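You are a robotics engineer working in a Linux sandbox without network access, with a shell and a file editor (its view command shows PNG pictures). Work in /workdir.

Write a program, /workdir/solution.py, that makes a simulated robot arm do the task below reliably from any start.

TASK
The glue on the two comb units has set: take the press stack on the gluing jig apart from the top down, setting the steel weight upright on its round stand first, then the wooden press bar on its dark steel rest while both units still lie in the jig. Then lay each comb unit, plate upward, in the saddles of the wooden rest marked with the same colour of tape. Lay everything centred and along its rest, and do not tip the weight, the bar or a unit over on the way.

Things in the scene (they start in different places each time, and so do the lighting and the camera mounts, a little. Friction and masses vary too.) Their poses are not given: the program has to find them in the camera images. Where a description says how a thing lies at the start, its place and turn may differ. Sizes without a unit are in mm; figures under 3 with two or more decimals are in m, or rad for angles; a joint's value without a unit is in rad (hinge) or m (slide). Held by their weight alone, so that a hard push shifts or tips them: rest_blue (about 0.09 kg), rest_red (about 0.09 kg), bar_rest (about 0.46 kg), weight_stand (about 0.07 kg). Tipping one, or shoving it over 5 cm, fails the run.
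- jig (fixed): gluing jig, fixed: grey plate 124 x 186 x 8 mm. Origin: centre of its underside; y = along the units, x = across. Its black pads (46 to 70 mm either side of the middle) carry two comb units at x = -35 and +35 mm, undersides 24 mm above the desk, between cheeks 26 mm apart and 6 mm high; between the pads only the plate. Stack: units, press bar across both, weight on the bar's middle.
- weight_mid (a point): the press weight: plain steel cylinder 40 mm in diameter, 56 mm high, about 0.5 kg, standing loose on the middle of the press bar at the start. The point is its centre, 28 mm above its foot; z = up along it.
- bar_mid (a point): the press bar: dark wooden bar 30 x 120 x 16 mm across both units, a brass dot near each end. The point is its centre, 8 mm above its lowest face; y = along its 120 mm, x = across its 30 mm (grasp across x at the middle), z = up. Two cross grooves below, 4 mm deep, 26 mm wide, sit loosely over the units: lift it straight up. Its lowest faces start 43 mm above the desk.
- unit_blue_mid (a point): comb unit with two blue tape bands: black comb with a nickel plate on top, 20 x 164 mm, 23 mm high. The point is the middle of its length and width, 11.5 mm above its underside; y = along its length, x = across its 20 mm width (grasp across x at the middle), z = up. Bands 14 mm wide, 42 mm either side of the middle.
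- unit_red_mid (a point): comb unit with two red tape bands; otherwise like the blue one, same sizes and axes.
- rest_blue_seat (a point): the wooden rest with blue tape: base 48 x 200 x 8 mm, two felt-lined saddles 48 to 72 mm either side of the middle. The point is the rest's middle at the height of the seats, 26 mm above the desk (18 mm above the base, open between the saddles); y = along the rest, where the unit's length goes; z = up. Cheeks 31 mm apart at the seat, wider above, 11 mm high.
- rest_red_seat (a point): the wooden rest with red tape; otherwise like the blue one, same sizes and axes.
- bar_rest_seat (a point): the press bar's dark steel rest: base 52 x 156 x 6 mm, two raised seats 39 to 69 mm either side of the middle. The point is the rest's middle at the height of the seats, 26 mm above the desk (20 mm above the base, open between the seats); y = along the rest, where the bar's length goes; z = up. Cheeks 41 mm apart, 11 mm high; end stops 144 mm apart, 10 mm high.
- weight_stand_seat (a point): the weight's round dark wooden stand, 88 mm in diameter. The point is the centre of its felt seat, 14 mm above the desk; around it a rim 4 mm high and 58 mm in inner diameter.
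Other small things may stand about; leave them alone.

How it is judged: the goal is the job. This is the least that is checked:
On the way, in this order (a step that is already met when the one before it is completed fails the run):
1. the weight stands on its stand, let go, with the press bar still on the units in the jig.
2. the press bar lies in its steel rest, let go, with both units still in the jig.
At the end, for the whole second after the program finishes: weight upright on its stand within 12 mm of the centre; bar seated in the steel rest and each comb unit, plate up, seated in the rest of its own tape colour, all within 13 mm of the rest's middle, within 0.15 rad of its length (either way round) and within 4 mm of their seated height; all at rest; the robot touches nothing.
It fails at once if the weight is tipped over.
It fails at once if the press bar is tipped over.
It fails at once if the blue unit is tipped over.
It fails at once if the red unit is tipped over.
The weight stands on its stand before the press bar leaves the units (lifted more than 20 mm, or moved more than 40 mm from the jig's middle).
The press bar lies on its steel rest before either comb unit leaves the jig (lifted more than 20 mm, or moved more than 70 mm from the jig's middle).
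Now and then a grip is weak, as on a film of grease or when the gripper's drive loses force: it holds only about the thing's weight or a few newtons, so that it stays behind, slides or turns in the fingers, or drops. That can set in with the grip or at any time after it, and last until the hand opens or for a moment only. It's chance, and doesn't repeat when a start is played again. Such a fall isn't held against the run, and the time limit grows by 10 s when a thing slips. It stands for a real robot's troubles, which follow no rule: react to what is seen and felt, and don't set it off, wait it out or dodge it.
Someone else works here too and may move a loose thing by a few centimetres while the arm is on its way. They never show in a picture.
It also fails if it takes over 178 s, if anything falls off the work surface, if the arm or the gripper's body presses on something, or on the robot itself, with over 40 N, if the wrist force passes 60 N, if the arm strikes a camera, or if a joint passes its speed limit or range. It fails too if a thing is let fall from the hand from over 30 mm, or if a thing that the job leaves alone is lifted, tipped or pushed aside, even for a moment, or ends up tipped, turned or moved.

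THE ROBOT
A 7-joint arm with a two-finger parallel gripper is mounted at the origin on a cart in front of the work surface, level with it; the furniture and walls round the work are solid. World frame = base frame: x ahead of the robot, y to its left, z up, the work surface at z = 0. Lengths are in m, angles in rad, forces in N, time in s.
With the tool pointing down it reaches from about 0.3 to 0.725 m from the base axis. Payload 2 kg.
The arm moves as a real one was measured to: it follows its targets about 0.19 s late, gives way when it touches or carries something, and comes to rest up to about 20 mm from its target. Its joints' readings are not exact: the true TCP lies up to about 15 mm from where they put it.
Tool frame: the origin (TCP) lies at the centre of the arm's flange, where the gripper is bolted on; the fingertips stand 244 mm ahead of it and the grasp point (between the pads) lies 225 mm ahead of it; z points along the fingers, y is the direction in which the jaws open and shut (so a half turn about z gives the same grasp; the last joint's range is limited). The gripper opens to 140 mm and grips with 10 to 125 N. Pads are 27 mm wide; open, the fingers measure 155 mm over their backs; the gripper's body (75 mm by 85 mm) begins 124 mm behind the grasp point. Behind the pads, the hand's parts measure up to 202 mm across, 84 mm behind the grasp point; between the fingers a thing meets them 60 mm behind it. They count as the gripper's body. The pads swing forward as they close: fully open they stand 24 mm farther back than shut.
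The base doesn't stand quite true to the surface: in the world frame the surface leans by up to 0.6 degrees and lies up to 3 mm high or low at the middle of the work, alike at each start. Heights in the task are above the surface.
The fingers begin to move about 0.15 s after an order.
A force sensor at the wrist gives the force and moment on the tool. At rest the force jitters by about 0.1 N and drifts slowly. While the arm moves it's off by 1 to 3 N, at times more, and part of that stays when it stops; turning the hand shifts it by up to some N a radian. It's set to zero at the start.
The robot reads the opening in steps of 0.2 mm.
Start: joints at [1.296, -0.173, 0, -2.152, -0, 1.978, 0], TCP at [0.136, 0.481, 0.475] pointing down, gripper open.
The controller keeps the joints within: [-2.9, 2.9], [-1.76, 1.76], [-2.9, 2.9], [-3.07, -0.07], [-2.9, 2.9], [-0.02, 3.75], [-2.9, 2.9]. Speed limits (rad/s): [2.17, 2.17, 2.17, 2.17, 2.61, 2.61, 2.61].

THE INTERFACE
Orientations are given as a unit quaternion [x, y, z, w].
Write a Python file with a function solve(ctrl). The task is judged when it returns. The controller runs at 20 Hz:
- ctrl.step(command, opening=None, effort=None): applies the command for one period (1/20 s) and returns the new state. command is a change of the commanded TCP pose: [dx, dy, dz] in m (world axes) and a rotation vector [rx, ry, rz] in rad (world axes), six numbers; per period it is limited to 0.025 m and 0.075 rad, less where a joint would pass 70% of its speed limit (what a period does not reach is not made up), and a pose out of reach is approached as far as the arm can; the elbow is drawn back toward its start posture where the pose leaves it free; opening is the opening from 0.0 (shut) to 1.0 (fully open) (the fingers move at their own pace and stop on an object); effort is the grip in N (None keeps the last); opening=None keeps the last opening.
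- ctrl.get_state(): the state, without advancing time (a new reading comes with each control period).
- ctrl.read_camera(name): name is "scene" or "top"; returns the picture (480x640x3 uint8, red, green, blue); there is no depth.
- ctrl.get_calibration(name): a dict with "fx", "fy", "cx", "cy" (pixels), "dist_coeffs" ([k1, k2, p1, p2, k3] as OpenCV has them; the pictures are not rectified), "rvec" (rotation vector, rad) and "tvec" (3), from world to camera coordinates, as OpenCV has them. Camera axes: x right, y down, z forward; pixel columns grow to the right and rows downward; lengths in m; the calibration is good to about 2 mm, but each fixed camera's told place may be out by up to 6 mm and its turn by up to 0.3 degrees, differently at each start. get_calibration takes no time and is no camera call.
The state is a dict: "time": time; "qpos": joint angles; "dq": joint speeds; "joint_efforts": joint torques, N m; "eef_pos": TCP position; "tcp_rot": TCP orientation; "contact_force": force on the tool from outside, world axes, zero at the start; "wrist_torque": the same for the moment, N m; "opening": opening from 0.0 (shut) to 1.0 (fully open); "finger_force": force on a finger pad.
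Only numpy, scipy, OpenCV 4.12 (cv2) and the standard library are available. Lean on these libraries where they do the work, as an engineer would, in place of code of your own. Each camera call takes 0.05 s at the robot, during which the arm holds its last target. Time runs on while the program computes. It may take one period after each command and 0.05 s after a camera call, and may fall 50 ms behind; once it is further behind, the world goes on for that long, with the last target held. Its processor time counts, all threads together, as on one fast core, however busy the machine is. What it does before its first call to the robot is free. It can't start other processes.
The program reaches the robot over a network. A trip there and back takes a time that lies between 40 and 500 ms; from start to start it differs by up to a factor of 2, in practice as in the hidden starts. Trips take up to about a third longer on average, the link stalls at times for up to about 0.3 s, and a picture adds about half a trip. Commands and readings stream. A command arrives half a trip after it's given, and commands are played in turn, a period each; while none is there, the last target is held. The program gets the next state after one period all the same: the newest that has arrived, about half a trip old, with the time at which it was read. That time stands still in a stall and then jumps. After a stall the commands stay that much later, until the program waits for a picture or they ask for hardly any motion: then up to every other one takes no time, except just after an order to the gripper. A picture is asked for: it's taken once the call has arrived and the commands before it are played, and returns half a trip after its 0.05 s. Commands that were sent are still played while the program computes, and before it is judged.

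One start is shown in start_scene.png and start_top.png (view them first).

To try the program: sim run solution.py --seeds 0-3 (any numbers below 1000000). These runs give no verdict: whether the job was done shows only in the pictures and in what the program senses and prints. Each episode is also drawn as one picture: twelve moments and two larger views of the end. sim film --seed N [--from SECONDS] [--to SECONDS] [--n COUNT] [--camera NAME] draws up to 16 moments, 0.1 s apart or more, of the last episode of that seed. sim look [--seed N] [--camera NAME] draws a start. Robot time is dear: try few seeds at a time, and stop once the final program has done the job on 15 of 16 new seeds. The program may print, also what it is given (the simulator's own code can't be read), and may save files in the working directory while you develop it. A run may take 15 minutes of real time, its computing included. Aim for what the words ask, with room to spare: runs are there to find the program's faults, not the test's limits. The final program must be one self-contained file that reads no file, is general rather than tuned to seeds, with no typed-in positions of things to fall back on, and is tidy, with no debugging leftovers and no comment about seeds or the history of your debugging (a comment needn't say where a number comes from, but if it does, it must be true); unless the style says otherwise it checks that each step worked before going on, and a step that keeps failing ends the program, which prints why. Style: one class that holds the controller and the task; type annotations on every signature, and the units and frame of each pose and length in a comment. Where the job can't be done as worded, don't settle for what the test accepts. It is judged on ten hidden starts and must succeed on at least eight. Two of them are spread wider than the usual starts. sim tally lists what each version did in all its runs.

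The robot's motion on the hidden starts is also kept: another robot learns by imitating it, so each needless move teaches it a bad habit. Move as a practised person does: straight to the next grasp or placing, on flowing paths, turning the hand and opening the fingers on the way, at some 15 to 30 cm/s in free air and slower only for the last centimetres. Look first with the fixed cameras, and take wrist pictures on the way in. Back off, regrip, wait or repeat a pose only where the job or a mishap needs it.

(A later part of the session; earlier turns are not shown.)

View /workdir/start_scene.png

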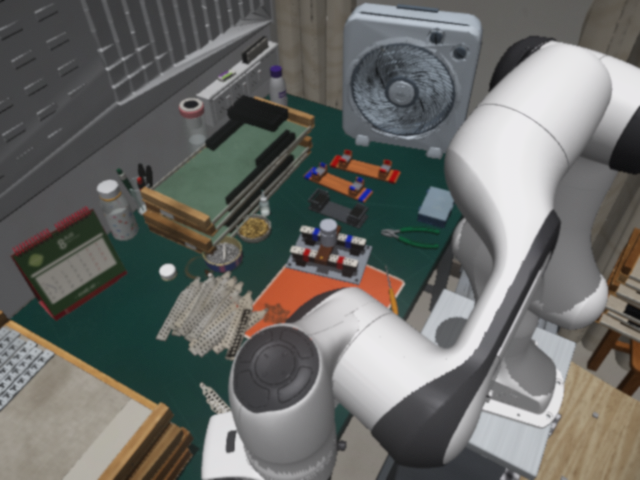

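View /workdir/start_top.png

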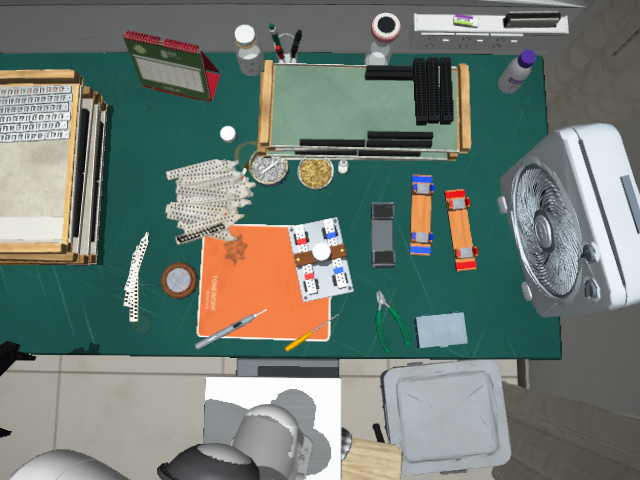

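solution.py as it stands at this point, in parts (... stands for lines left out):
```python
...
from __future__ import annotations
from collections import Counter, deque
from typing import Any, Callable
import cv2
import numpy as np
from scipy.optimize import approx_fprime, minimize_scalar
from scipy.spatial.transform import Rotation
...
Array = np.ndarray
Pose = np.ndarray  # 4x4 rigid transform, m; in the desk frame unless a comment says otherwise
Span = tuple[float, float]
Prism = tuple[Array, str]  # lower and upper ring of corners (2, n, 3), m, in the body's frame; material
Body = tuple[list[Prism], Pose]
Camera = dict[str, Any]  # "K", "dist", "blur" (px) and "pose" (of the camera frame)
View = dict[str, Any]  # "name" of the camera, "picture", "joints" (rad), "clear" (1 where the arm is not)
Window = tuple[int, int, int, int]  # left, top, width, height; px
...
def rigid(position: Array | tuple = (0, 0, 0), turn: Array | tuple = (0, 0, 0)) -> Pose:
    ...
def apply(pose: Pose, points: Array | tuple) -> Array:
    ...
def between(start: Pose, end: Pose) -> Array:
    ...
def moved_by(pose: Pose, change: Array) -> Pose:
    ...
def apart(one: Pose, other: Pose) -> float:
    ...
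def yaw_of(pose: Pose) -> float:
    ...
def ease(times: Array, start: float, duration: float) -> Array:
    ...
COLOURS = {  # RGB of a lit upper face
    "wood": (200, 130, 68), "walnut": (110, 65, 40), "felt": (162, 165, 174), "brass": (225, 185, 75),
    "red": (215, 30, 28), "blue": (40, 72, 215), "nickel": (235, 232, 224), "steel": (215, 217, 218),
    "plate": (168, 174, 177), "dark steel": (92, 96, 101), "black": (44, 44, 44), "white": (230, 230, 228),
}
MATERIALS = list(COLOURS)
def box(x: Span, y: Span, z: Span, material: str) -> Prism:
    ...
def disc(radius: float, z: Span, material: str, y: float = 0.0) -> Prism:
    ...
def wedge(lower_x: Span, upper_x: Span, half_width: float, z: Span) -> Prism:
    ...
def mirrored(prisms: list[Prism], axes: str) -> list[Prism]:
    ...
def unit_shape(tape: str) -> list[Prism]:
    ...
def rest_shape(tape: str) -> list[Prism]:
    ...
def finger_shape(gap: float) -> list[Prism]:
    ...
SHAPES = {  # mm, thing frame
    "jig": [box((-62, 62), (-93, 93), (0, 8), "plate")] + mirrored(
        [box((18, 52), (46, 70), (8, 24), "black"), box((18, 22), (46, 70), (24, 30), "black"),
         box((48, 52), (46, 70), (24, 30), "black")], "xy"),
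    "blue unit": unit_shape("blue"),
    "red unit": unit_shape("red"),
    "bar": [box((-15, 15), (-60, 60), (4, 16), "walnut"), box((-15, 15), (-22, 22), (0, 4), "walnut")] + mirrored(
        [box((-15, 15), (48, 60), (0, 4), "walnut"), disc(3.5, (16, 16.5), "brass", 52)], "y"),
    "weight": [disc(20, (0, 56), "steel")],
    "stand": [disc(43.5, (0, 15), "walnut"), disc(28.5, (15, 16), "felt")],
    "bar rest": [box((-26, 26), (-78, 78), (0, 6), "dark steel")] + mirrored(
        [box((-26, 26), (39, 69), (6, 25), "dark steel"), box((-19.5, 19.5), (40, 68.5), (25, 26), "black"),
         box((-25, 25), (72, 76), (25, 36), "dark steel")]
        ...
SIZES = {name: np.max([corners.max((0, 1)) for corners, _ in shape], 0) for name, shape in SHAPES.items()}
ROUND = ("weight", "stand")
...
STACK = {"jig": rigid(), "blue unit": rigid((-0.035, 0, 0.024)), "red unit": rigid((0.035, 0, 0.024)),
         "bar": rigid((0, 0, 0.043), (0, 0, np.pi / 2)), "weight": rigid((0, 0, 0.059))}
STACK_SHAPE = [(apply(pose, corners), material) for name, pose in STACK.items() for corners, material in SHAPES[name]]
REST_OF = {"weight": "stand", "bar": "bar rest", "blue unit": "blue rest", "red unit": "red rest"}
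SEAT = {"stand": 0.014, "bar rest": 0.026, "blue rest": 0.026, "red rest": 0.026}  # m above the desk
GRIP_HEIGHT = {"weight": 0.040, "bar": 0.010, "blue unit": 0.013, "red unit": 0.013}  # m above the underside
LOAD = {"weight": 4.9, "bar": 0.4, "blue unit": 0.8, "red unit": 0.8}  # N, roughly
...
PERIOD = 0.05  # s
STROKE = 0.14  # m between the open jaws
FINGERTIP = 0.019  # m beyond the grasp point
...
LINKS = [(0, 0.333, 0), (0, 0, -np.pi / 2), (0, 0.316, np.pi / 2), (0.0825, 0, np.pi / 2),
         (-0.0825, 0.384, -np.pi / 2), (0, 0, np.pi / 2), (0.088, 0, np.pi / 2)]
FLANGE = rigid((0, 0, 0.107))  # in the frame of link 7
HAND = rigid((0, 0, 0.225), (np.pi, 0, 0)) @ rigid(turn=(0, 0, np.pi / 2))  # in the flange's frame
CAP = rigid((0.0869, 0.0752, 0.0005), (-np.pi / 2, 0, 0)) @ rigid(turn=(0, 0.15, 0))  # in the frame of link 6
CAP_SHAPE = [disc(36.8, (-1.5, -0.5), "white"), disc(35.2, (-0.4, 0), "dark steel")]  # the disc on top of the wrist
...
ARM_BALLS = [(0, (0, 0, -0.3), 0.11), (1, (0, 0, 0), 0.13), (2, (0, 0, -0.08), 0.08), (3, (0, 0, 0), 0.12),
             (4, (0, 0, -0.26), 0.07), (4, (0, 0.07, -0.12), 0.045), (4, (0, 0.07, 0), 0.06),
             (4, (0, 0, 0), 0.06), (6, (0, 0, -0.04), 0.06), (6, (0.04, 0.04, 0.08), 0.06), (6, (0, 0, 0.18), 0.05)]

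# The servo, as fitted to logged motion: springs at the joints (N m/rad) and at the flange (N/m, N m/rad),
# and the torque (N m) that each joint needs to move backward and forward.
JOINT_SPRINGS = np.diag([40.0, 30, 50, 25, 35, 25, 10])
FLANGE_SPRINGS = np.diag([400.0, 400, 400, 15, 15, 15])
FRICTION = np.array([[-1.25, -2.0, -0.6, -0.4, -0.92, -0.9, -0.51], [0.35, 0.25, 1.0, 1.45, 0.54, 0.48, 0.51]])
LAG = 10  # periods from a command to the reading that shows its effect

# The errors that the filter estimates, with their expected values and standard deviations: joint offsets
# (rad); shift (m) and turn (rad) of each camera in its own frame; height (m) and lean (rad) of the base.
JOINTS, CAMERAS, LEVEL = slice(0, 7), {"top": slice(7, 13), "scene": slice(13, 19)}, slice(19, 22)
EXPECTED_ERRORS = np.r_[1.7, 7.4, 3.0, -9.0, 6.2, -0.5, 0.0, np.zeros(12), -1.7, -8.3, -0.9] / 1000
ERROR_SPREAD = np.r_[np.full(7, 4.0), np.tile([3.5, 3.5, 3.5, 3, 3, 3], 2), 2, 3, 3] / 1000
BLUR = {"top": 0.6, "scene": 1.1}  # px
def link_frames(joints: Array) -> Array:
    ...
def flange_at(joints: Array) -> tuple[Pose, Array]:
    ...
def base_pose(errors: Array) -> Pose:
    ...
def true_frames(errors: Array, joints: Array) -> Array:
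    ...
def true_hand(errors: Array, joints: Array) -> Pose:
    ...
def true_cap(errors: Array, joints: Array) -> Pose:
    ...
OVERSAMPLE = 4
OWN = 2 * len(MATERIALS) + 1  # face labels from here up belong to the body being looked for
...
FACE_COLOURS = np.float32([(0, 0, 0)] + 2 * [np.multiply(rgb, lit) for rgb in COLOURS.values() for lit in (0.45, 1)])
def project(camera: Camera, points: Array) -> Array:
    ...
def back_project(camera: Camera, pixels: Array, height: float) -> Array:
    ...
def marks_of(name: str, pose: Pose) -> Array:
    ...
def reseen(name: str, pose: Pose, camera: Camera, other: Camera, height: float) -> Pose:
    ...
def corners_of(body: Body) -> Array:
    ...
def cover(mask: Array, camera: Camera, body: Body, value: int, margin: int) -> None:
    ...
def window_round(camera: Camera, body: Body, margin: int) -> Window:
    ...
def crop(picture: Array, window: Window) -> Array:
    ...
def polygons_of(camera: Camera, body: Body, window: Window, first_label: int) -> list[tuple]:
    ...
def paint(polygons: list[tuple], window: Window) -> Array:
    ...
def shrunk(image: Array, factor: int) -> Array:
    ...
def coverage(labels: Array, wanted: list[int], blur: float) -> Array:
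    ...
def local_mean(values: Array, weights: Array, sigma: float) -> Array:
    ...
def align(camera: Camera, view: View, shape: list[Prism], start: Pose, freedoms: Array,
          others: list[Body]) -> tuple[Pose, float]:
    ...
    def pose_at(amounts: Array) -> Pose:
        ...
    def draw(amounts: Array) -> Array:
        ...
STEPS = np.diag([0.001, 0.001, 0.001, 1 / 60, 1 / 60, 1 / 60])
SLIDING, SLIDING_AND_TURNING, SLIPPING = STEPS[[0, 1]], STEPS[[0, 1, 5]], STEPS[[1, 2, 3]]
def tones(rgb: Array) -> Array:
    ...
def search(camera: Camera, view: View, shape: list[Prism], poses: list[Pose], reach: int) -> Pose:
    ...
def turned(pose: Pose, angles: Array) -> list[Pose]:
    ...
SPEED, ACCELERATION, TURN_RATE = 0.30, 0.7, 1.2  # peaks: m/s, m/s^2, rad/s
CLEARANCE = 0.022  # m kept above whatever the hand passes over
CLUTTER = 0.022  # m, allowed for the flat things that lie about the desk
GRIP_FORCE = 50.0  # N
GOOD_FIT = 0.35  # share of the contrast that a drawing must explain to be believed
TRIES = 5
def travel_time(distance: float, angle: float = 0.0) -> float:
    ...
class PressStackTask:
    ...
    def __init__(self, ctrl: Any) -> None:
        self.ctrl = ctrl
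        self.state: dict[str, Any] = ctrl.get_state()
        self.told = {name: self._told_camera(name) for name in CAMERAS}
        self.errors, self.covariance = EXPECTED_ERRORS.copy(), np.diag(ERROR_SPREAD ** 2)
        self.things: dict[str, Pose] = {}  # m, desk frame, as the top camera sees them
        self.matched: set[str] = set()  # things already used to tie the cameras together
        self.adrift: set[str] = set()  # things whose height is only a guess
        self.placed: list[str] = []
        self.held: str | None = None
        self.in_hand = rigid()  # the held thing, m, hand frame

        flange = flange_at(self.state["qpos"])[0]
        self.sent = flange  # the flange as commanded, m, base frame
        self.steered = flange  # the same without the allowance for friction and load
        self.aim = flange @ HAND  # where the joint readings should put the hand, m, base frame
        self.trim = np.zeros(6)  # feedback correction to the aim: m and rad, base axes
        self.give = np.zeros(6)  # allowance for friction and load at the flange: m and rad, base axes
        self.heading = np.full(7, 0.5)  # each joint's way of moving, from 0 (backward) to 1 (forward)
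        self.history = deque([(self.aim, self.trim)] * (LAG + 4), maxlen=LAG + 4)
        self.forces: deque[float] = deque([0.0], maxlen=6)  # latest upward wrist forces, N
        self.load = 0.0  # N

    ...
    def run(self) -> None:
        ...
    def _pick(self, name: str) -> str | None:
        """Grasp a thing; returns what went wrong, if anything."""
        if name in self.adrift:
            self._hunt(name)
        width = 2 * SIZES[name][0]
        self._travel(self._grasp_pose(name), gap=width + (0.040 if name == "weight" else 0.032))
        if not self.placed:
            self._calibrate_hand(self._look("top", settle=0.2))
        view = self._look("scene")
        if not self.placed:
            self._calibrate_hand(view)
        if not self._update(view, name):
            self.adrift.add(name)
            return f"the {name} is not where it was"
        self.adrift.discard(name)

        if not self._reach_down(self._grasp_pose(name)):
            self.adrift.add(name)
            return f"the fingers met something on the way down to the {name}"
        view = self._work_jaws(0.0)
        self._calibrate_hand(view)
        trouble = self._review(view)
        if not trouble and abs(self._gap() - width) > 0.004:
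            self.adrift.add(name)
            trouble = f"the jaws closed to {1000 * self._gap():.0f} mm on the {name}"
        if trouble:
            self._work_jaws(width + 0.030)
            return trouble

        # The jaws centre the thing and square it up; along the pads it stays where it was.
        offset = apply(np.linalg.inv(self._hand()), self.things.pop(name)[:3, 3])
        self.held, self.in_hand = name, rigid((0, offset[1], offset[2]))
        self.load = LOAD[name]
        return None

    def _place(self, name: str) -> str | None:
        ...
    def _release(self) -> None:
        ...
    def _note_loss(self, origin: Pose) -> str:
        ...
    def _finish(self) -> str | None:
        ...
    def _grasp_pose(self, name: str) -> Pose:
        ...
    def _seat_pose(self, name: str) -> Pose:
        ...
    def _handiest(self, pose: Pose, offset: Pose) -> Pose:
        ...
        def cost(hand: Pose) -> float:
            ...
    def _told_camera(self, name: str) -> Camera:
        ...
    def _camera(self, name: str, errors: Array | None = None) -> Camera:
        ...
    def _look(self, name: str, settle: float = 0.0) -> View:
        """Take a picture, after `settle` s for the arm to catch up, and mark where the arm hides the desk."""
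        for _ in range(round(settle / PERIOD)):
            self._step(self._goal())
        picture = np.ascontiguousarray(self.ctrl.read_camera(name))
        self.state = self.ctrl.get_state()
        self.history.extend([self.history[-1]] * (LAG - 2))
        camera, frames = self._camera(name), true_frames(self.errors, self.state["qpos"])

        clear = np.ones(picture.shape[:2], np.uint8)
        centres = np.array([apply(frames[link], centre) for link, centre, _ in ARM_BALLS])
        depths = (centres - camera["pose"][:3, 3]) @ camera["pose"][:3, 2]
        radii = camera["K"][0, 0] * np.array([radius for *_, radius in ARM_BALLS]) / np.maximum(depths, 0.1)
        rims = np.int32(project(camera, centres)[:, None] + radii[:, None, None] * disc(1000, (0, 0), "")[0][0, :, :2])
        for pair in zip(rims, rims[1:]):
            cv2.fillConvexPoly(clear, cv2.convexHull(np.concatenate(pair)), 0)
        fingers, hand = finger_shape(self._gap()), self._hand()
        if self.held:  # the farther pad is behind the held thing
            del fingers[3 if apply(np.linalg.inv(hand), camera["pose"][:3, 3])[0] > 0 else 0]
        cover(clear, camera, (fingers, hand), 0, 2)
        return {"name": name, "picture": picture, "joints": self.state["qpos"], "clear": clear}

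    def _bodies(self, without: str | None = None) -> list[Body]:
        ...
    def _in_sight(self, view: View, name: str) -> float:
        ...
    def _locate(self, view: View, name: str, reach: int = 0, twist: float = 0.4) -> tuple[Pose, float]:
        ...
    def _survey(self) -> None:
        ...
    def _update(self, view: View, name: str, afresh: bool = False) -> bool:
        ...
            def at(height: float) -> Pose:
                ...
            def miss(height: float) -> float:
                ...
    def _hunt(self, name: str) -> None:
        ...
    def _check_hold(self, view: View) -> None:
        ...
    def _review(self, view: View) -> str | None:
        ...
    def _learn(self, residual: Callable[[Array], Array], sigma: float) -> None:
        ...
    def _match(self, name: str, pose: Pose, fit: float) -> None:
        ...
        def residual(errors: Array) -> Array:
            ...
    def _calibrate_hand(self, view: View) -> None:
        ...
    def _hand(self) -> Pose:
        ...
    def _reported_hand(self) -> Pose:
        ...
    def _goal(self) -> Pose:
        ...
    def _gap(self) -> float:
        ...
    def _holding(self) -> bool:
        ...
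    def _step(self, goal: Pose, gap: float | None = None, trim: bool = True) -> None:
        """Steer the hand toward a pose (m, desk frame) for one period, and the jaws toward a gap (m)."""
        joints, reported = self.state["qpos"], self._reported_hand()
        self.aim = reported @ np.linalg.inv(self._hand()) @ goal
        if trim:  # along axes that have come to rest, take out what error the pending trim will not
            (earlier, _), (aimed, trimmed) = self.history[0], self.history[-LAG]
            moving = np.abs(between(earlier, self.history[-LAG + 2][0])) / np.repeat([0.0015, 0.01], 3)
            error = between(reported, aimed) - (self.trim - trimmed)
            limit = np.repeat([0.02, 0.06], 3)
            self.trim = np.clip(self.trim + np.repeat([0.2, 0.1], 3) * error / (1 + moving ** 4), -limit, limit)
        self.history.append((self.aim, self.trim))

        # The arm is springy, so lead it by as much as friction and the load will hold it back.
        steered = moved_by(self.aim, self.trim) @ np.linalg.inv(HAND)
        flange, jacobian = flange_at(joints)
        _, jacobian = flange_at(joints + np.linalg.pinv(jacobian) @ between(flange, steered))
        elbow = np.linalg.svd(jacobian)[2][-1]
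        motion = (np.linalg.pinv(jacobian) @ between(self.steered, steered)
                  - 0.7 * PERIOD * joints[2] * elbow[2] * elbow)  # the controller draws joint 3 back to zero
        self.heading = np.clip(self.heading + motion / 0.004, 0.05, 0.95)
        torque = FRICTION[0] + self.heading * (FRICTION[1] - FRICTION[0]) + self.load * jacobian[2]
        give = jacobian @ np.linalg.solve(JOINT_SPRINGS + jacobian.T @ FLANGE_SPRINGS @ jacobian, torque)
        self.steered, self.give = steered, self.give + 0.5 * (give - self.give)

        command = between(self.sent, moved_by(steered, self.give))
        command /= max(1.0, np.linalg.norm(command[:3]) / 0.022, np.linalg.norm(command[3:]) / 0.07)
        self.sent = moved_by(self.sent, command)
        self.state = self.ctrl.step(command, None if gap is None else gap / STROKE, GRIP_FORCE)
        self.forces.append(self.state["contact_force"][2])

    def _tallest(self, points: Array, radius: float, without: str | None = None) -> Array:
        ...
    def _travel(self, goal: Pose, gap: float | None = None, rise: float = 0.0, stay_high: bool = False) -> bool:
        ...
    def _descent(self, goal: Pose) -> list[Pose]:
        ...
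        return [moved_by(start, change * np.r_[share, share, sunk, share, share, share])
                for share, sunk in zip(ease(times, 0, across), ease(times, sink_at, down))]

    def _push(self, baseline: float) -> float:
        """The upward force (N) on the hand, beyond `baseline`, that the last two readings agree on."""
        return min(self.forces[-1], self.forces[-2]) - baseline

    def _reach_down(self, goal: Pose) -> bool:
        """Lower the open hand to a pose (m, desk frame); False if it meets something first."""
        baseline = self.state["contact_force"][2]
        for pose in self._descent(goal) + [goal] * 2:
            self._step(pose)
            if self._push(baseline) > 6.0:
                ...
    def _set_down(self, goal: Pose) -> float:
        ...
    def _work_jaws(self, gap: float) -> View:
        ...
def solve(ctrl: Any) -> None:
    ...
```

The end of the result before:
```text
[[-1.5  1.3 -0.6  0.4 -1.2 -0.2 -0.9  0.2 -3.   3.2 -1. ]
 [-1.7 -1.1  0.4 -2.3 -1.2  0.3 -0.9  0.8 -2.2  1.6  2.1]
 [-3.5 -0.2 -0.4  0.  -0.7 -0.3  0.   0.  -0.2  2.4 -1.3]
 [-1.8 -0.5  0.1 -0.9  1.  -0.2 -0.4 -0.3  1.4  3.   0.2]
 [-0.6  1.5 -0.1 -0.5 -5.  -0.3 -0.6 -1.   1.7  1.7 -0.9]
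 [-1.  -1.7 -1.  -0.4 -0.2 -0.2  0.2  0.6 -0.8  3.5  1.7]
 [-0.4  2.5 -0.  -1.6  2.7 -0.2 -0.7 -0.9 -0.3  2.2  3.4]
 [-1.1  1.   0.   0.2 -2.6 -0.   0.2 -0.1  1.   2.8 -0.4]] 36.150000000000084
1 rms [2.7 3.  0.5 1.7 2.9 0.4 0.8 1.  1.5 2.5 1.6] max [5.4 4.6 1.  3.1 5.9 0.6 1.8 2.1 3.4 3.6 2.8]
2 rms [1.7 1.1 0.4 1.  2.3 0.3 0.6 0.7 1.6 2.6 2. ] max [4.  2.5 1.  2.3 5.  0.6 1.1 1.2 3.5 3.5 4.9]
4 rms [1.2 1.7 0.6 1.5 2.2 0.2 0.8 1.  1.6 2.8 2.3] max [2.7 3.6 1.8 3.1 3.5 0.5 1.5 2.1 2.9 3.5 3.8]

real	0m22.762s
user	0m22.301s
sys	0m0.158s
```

```bash
cd /workdir; python3 - <<'E'
s=open('solution.py').read()
s=s.replace("LAG = 10  # periods from a command to the reading that shows its effect\n","ARM_LAG = 0.22  # s from a command's arrival until the arm has followed it\n")
s=s.replace("self.history = deque([(self.aim, self.trim)] * (LAG + 4), maxlen=LAG + 4)","self.history = deque([(self.aim, self.trim)] * 30, maxlen=30)\n        self.picture_times: list[float] = []  # s that each picture took")
s=s.replace('''        picture = np.ascontiguousarray(self.ctrl.read_camera(name))
        self.state = self.ctrl.get_state()
        self.history.extend([self.history[-1]] * (LAG - 2))
''','''        asked = self.ctrl.get_state()["time"]
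        picture = np.ascontiguousarray(self.ctrl.read_camera(name))
        self.state = self.ctrl.get_state()
        self.picture_times.append(self.state["time"] - asked)
        self.history.extend([self.history[-1]] * round(self.picture_times[-1] / PERIOD))
''')
s=s.replace('''            (earlier, _), (aimed, trimmed) = self.history[0], self.history[-LAG]
            moving = np.abs(between(earlier, self.history[-LAG + 2][0])) / np.repeat([0.0015, 0.01], 3)
''','''            trip = (np.median(self.picture_times) - PERIOD) / 1.5  # s there and back over the network
            lag = int(np.clip(round((trip + ARM_LAG) / PERIOD) + 1, 5, 20))
            aimed, trimmed = self.history[-lag]
            moving = between(self.history[-lag - 4][0], self.history[-lag + 2][0]) / np.repeat([0.0015, 0.01], 3)
''')
open('solution.py','w').write(s)
E
mkdir -p logs; cat > devhead.py <<'E'

# ---- development wrapper
import pickle as _pk, time as _tm, traceback as _tb
_solve=solve
def solve(ctrl):
    L=dict(steps=[],views=[],ev=[],learn=[]);T=PressStackTask;me=[]
    def wrap(n,post):
        f=getattr(T,n)
        def g(self,*a,**k):
            if not me: me.append(self)
            pre=dict(self.things),self.in_hand.copy()
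            r=f(self,*a,**k);post(self,a,k,r,pre);return r
        setattr(T,n,g)
    def ev(s,m): L['ev'].append('%5.1f %s'%(s.state['time'],m))
    mm=lambda v:np.round(np.asarray(v)*1e3,1)
    wrap('_step',lambda s,a,k,r,p:L['steps'].append((s.state,a[0],s._hand(),s.trim,s.give)))
    def lk(s,a,k,r,p):
        L['views'].append(dict(r,state=s.state,things=dict(s.things),held=s.held,in_hand=s.in_hand,errors=s.errors,placed=list(s.placed)));ev(s,'look %s #%d err %s'%(a[0],len(L['views'])-1,mm(between(s._goal(),s._hand()))))
    wrap('_look',lk)
    wrap('_locate',lambda s,a,k,r,p:ev(s,'   locate %s %s fit %.2f d %s'%(a[0]['name'],a[1],r[1],mm(between(p[0][a[1]],r[0])[[0,1,5]]))))
    wrap('_set_down',lambda s,a,k,r,p:ev(s,'set_down %s err %s'%(s.held,mm(between(a[0],s._hand())))))
    wrap('_reach_down',lambda s,a,k,r,p:ev(s,'reach_down %s err %s'%(r,mm(between(a[0],s._hand())))))
    wrap('_work_jaws',lambda s,a,k,r,p:ev(s,'jaws %.1f ff %.1f F %s'%(s._gap()*1e3,s.state['finger_force'],s.state['contact_force'].round(1))))
    f0=T._learn
    def learn(s,res,sig):
        r=res(s.errors);f0(s,res,sig);ev(s,'   learn %s -> %s'%(r.round(1),res(s.errors).round(1)))
    T._learn=learn
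    a0=align
    def al(cam,view,shape,start,fr,others):
        r=a0(cam,view,shape,start,fr,others)
        if fr is SLIPPING and me: ev(me[0],'   hold fit %.2f %s'%(r[1],mm(between(me[0]._hand()@me[0].in_hand,r[0]))))
        return r
    globals()['align']=al
    if 'HOOK' in globals(): ctrl=HOOK(ctrl,T,me)
    try: _solve(ctrl)
    except Exception: print(_tb.format_exc())
    s=me[0];L.update(told=s.told,errors=s.errors,things=s.things)
    tag='%05d'%(abs(ctrl.get_calibration('top')['tvec'][0])*1e6%100000)
    L['final']={n:ctrl.read_camera(n) for n in('scene',)}
    _pk.dump(L,open('logs/%s.pkl'%tag,'wb'));open('logs/%s.txt'%tag,'w').write('\n'.join(L['ev'])+'\n');print('log',tag)
E
cat > rd.sh <<'E'
#!/bin/bash
cd /workdir; cat solution.py devhead.py $2 > dev.py; sim run dev.py --seeds $1
E
chmod +x rd.sh; ./rd.sh 0; cat logs/*.txt
```

```text
seed 0: ran (28.62 s, 1.93 s of it while the program computed)
  peaks (forces smoothed over 0.04 s; joint_speed as a share of its limit): {'wrist_N': 5.98, 'joint_speed': 0.31}
  printed:
    11.1 s: the weight has shifted in the fingers
    13.1 s: the weight stopped -9 mm above its seat
    14.3 s: the weight has shifted in the fingers
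    16.4 s: the weight stopped -12 mm above its seat
    17.5 s: the weight has shifted in the fingers
    19.7 s: the weight stopped -11 mm above its seat
    23.1 s: the weight stopped -10 mm above its seat
    24.4 s: the weight has shifted in the fingers
    26.5 s: the weight stopped -10 mm above its seat
    Stopped: the weight will not seat in the stand
    log 86493
seed 0 drawn, picture: /workdir/pics/film_17_0.png
1 run
  0.3 look top #0 err [ 0.  0.  0.  0. -0.  0.]
  0.6 look scene #1 err [ 0.  0. -0.  0.  0. -0.]
  0.6    locate top weight fit 0.77 d [4.7 0.3 0. ]
  0.6    locate top bar fit 0.77 d [4.5 1.2 1.2]
  0.6    locate top blue unit fit 0.76 d [1.7 0.1 5.5]
  0.6    locate top red unit fit 0.76 d [-3.   0.3  3.6]
  0.6    locate top jig fit 0.79 d [-0.9 -0.1  1.3]
  0.6    locate scene red rest fit 0.87 d [-12.1   1.2   9.9]
  0.6    learn [-3.6 -1.8 -4.1 -1.7] -> [ 0.1 -0.1 -0.2  0.1]
  0.6    locate scene blue rest fit 0.93 d [0.3 0.4 5. ]
  0.6    learn [ 0.2 -0.1  0.1  0. ] -> [ 0.1 -0.1  0.   0. ]
  0.6    locate scene weight fit 0.95 d [-0.1 -1.5  0. ]
  0.6    learn [-0.4  0.4] -> [-0.2  0.2]
  0.6    locate scene red unit fit 0.94 d [0.1 0.1 2.8]
  0.6    learn [ 0.   0.   0.1 -0.1] -> [ 0.   0.   0.1 -0. ]
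  0.6    locate scene blue unit fit 0.92 d [-0.   0.7 -2.7]
  0.6    learn [ 0.2 -0.3  0.1 -0.1] -> [ 0.1 -0.1  0.  -0.1]
  5.7 look top #2 err [ -4.8   1.2   0.1 -12.8   8.3   0.7]
  5.7    learn [-1.9 -0.5] -> [-0.1 -0. ]
  6.1 look scene #3 err [ -5.1   0.6  -0.3 -15.3  10.    1.3]
  6.1    learn [ 0.5 -0. ] -> [0.1 0. ]
  6.1    learn [ 0.  -0.7] -> [ 0.  -0.3]
  6.1    locate scene weight fit 0.62 d [-1.   1.2  0. ]
  7.7 reach_down True err [-0.1 -0.5  8.8 -2.4  3.7 -0.2]
  8.3 look top #4 err [ 0.9 -0.8  0.6 -3.2  1.5  0.4]
  8.3 jaws 36.7 ff 49.5 F [ 1.2 -0.5 -1.9]
  8.3    learn [0.7 0.3] -> [0.4 0.2]
 11.1 look scene #5 err [-0.7 -1.3 -0.9 -1.   3.3 -0.4]
 11.1    hold fit 0.64 [  0.2  -8.9  -9.6 -23.4  -0.7   0.1]
 11.1    hold fit 0.54 [  0.   -2.1 -14.2 107.6   3.3  -0.3]
 11.1    hold fit 0.59 [  0.2  -6.9 -11.7  16.3   0.5  -0.1]
 11.1    hold fit 0.61 [  0.2  -9.3 -11.5 -31.1  -0.9   0.1]
 11.1    hold fit 0.60 [  0.3 -11.3 -11.3 -73.7  -2.2   0.2]
 11.1    hold fit 0.54 [   0.8  -27.9   -9.4 -398.4  -12.1    1.2]
 11.1    locate scene stand fit 0.66 d [-0.2  1.9  0. ]
 11.1    learn [ 0.4 -0.8] -> [ 0.1 -0.2]
 13.1 set_down weight err [-0.4 -0.9 -8.7 -0.4  2.5 -3.1]
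 14.3 look scene #6 err [ 3.4  1.5  2.5  2.  -8.8  1.5]
 14.3    hold fit 0.67 [-0.1  3.6 -4.6  4.8  0.2  0. ]
 14.3    hold fit 0.51 [ -0.2   9.1 -11.3 106.1   3.6   0.9]
 14.3    hold fit 0.63 [-0.1  5.2 -5.6 40.9  1.4  0.4]
 14.3    hold fit 0.68 [-0.1  4.3 -3.7 24.5  0.8  0.2]
 14.3    hold fit 0.62 [-0.2  7.6 -5.1 84.5  2.8  0.7]
 14.3    hold fit 0.70 [-0.2  6.2 -4.  53.9  1.8  0.5]
 14.3    locate scene stand fit 0.64 d [-0.1  0.9  0. ]
 16.4 set_down weight err [  0.5  -0.  -11.9   0.3   2.5  -0.6]
 17.5 look scene #7 err [ 3.5  1.3  0.6 -0.1 -9.4 -1.5]
 17.5    hold fit 0.66 [  0.   -2.3   2.9 -56.6  -1.8  -0.5]
 17.5    hold fit 0.42 [ -0.1   4.9 -10.5  92.3   2.9   0.8]
 17.5    hold fit 0.65 [  0.1  -2.8   0.6 -65.1  -2.   -0.6]
 17.5    hold fit 0.68 [  0.   -2.3   2.9 -57.7  -1.8  -0.5]
 17.5    hold fit 0.69 [  0.   -2.1   3.  -55.2  -1.7  -0.5]
 17.5    hold fit 0.58 [   0.6  -19.7    5.8 -407.1  -12.6   -3.7]
 17.5    locate scene stand fit 0.62 d [ 0.4 -0.5  0. ]
 19.7 set_down weight err [ -0.3   0.4 -10.7  -1.7   0.3  -0.1]
 20.9 look scene #8 err [ 1.7  2.5 -1.   4.4 -4.2  1. ]
 20.9    hold fit 0.68 [-0.   1.2  0.3 12.6  0.4  0.1]
 20.9    hold fit 0.41 [ -0.5  16.3  -7.7 302.2  10.3   1.2]
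 20.9    hold fit 0.54 [ -0.2   6.2  -5.8 109.    3.7   0.4]
 20.9    hold fit 0.57 [-0.   1.7 -3.9 17.6  0.6  0.1]
 20.9    hold fit 0.59 [-0.1  2.2 -3.5 27.8  0.9  0.1]
 20.9    hold fit 0.52 [   0.7  -20.1    1.1 -412.5  -14.    -1.7]
 20.9    locate scene stand fit 0.64 d [ 0.2 -0.2  0. ]
 23.1 set_down weight err [  0.6  -0.8 -10.3  -1.6   1.3   0.5]
 24.4 look scene #9 err [ 1.6  1.8 -0.7  3.9 -2.9  4.3]
 24.4    hold fit 0.68 [-0.1  3.2 -0.1 38.9  1.5  0.1]
 24.4    hold fit 0.45 [ -0.6  17.2  -6.2 303.8  11.5   0.8]
 24.4    hold fit 0.56 [-0.2  6.  -5.3 94.7  3.6  0.3]
 24.4    hold fit 0.60 [-0.1  3.2 -3.6 39.   1.5  0.1]
 24.4    hold fit 0.60 [-0.1  3.9 -3.4 52.3  2.   0.1]
 24.4    hold fit 0.57 [  0.1  -3.   -3.  -87.4  -3.3  -0.2]
 24.4    locate scene stand fit 0.66 d [-0.9  0.8  0. ]
 26.5 set_down weight err [ 0.5  0.7 -9.7  0.2  1.8  0.2]
```

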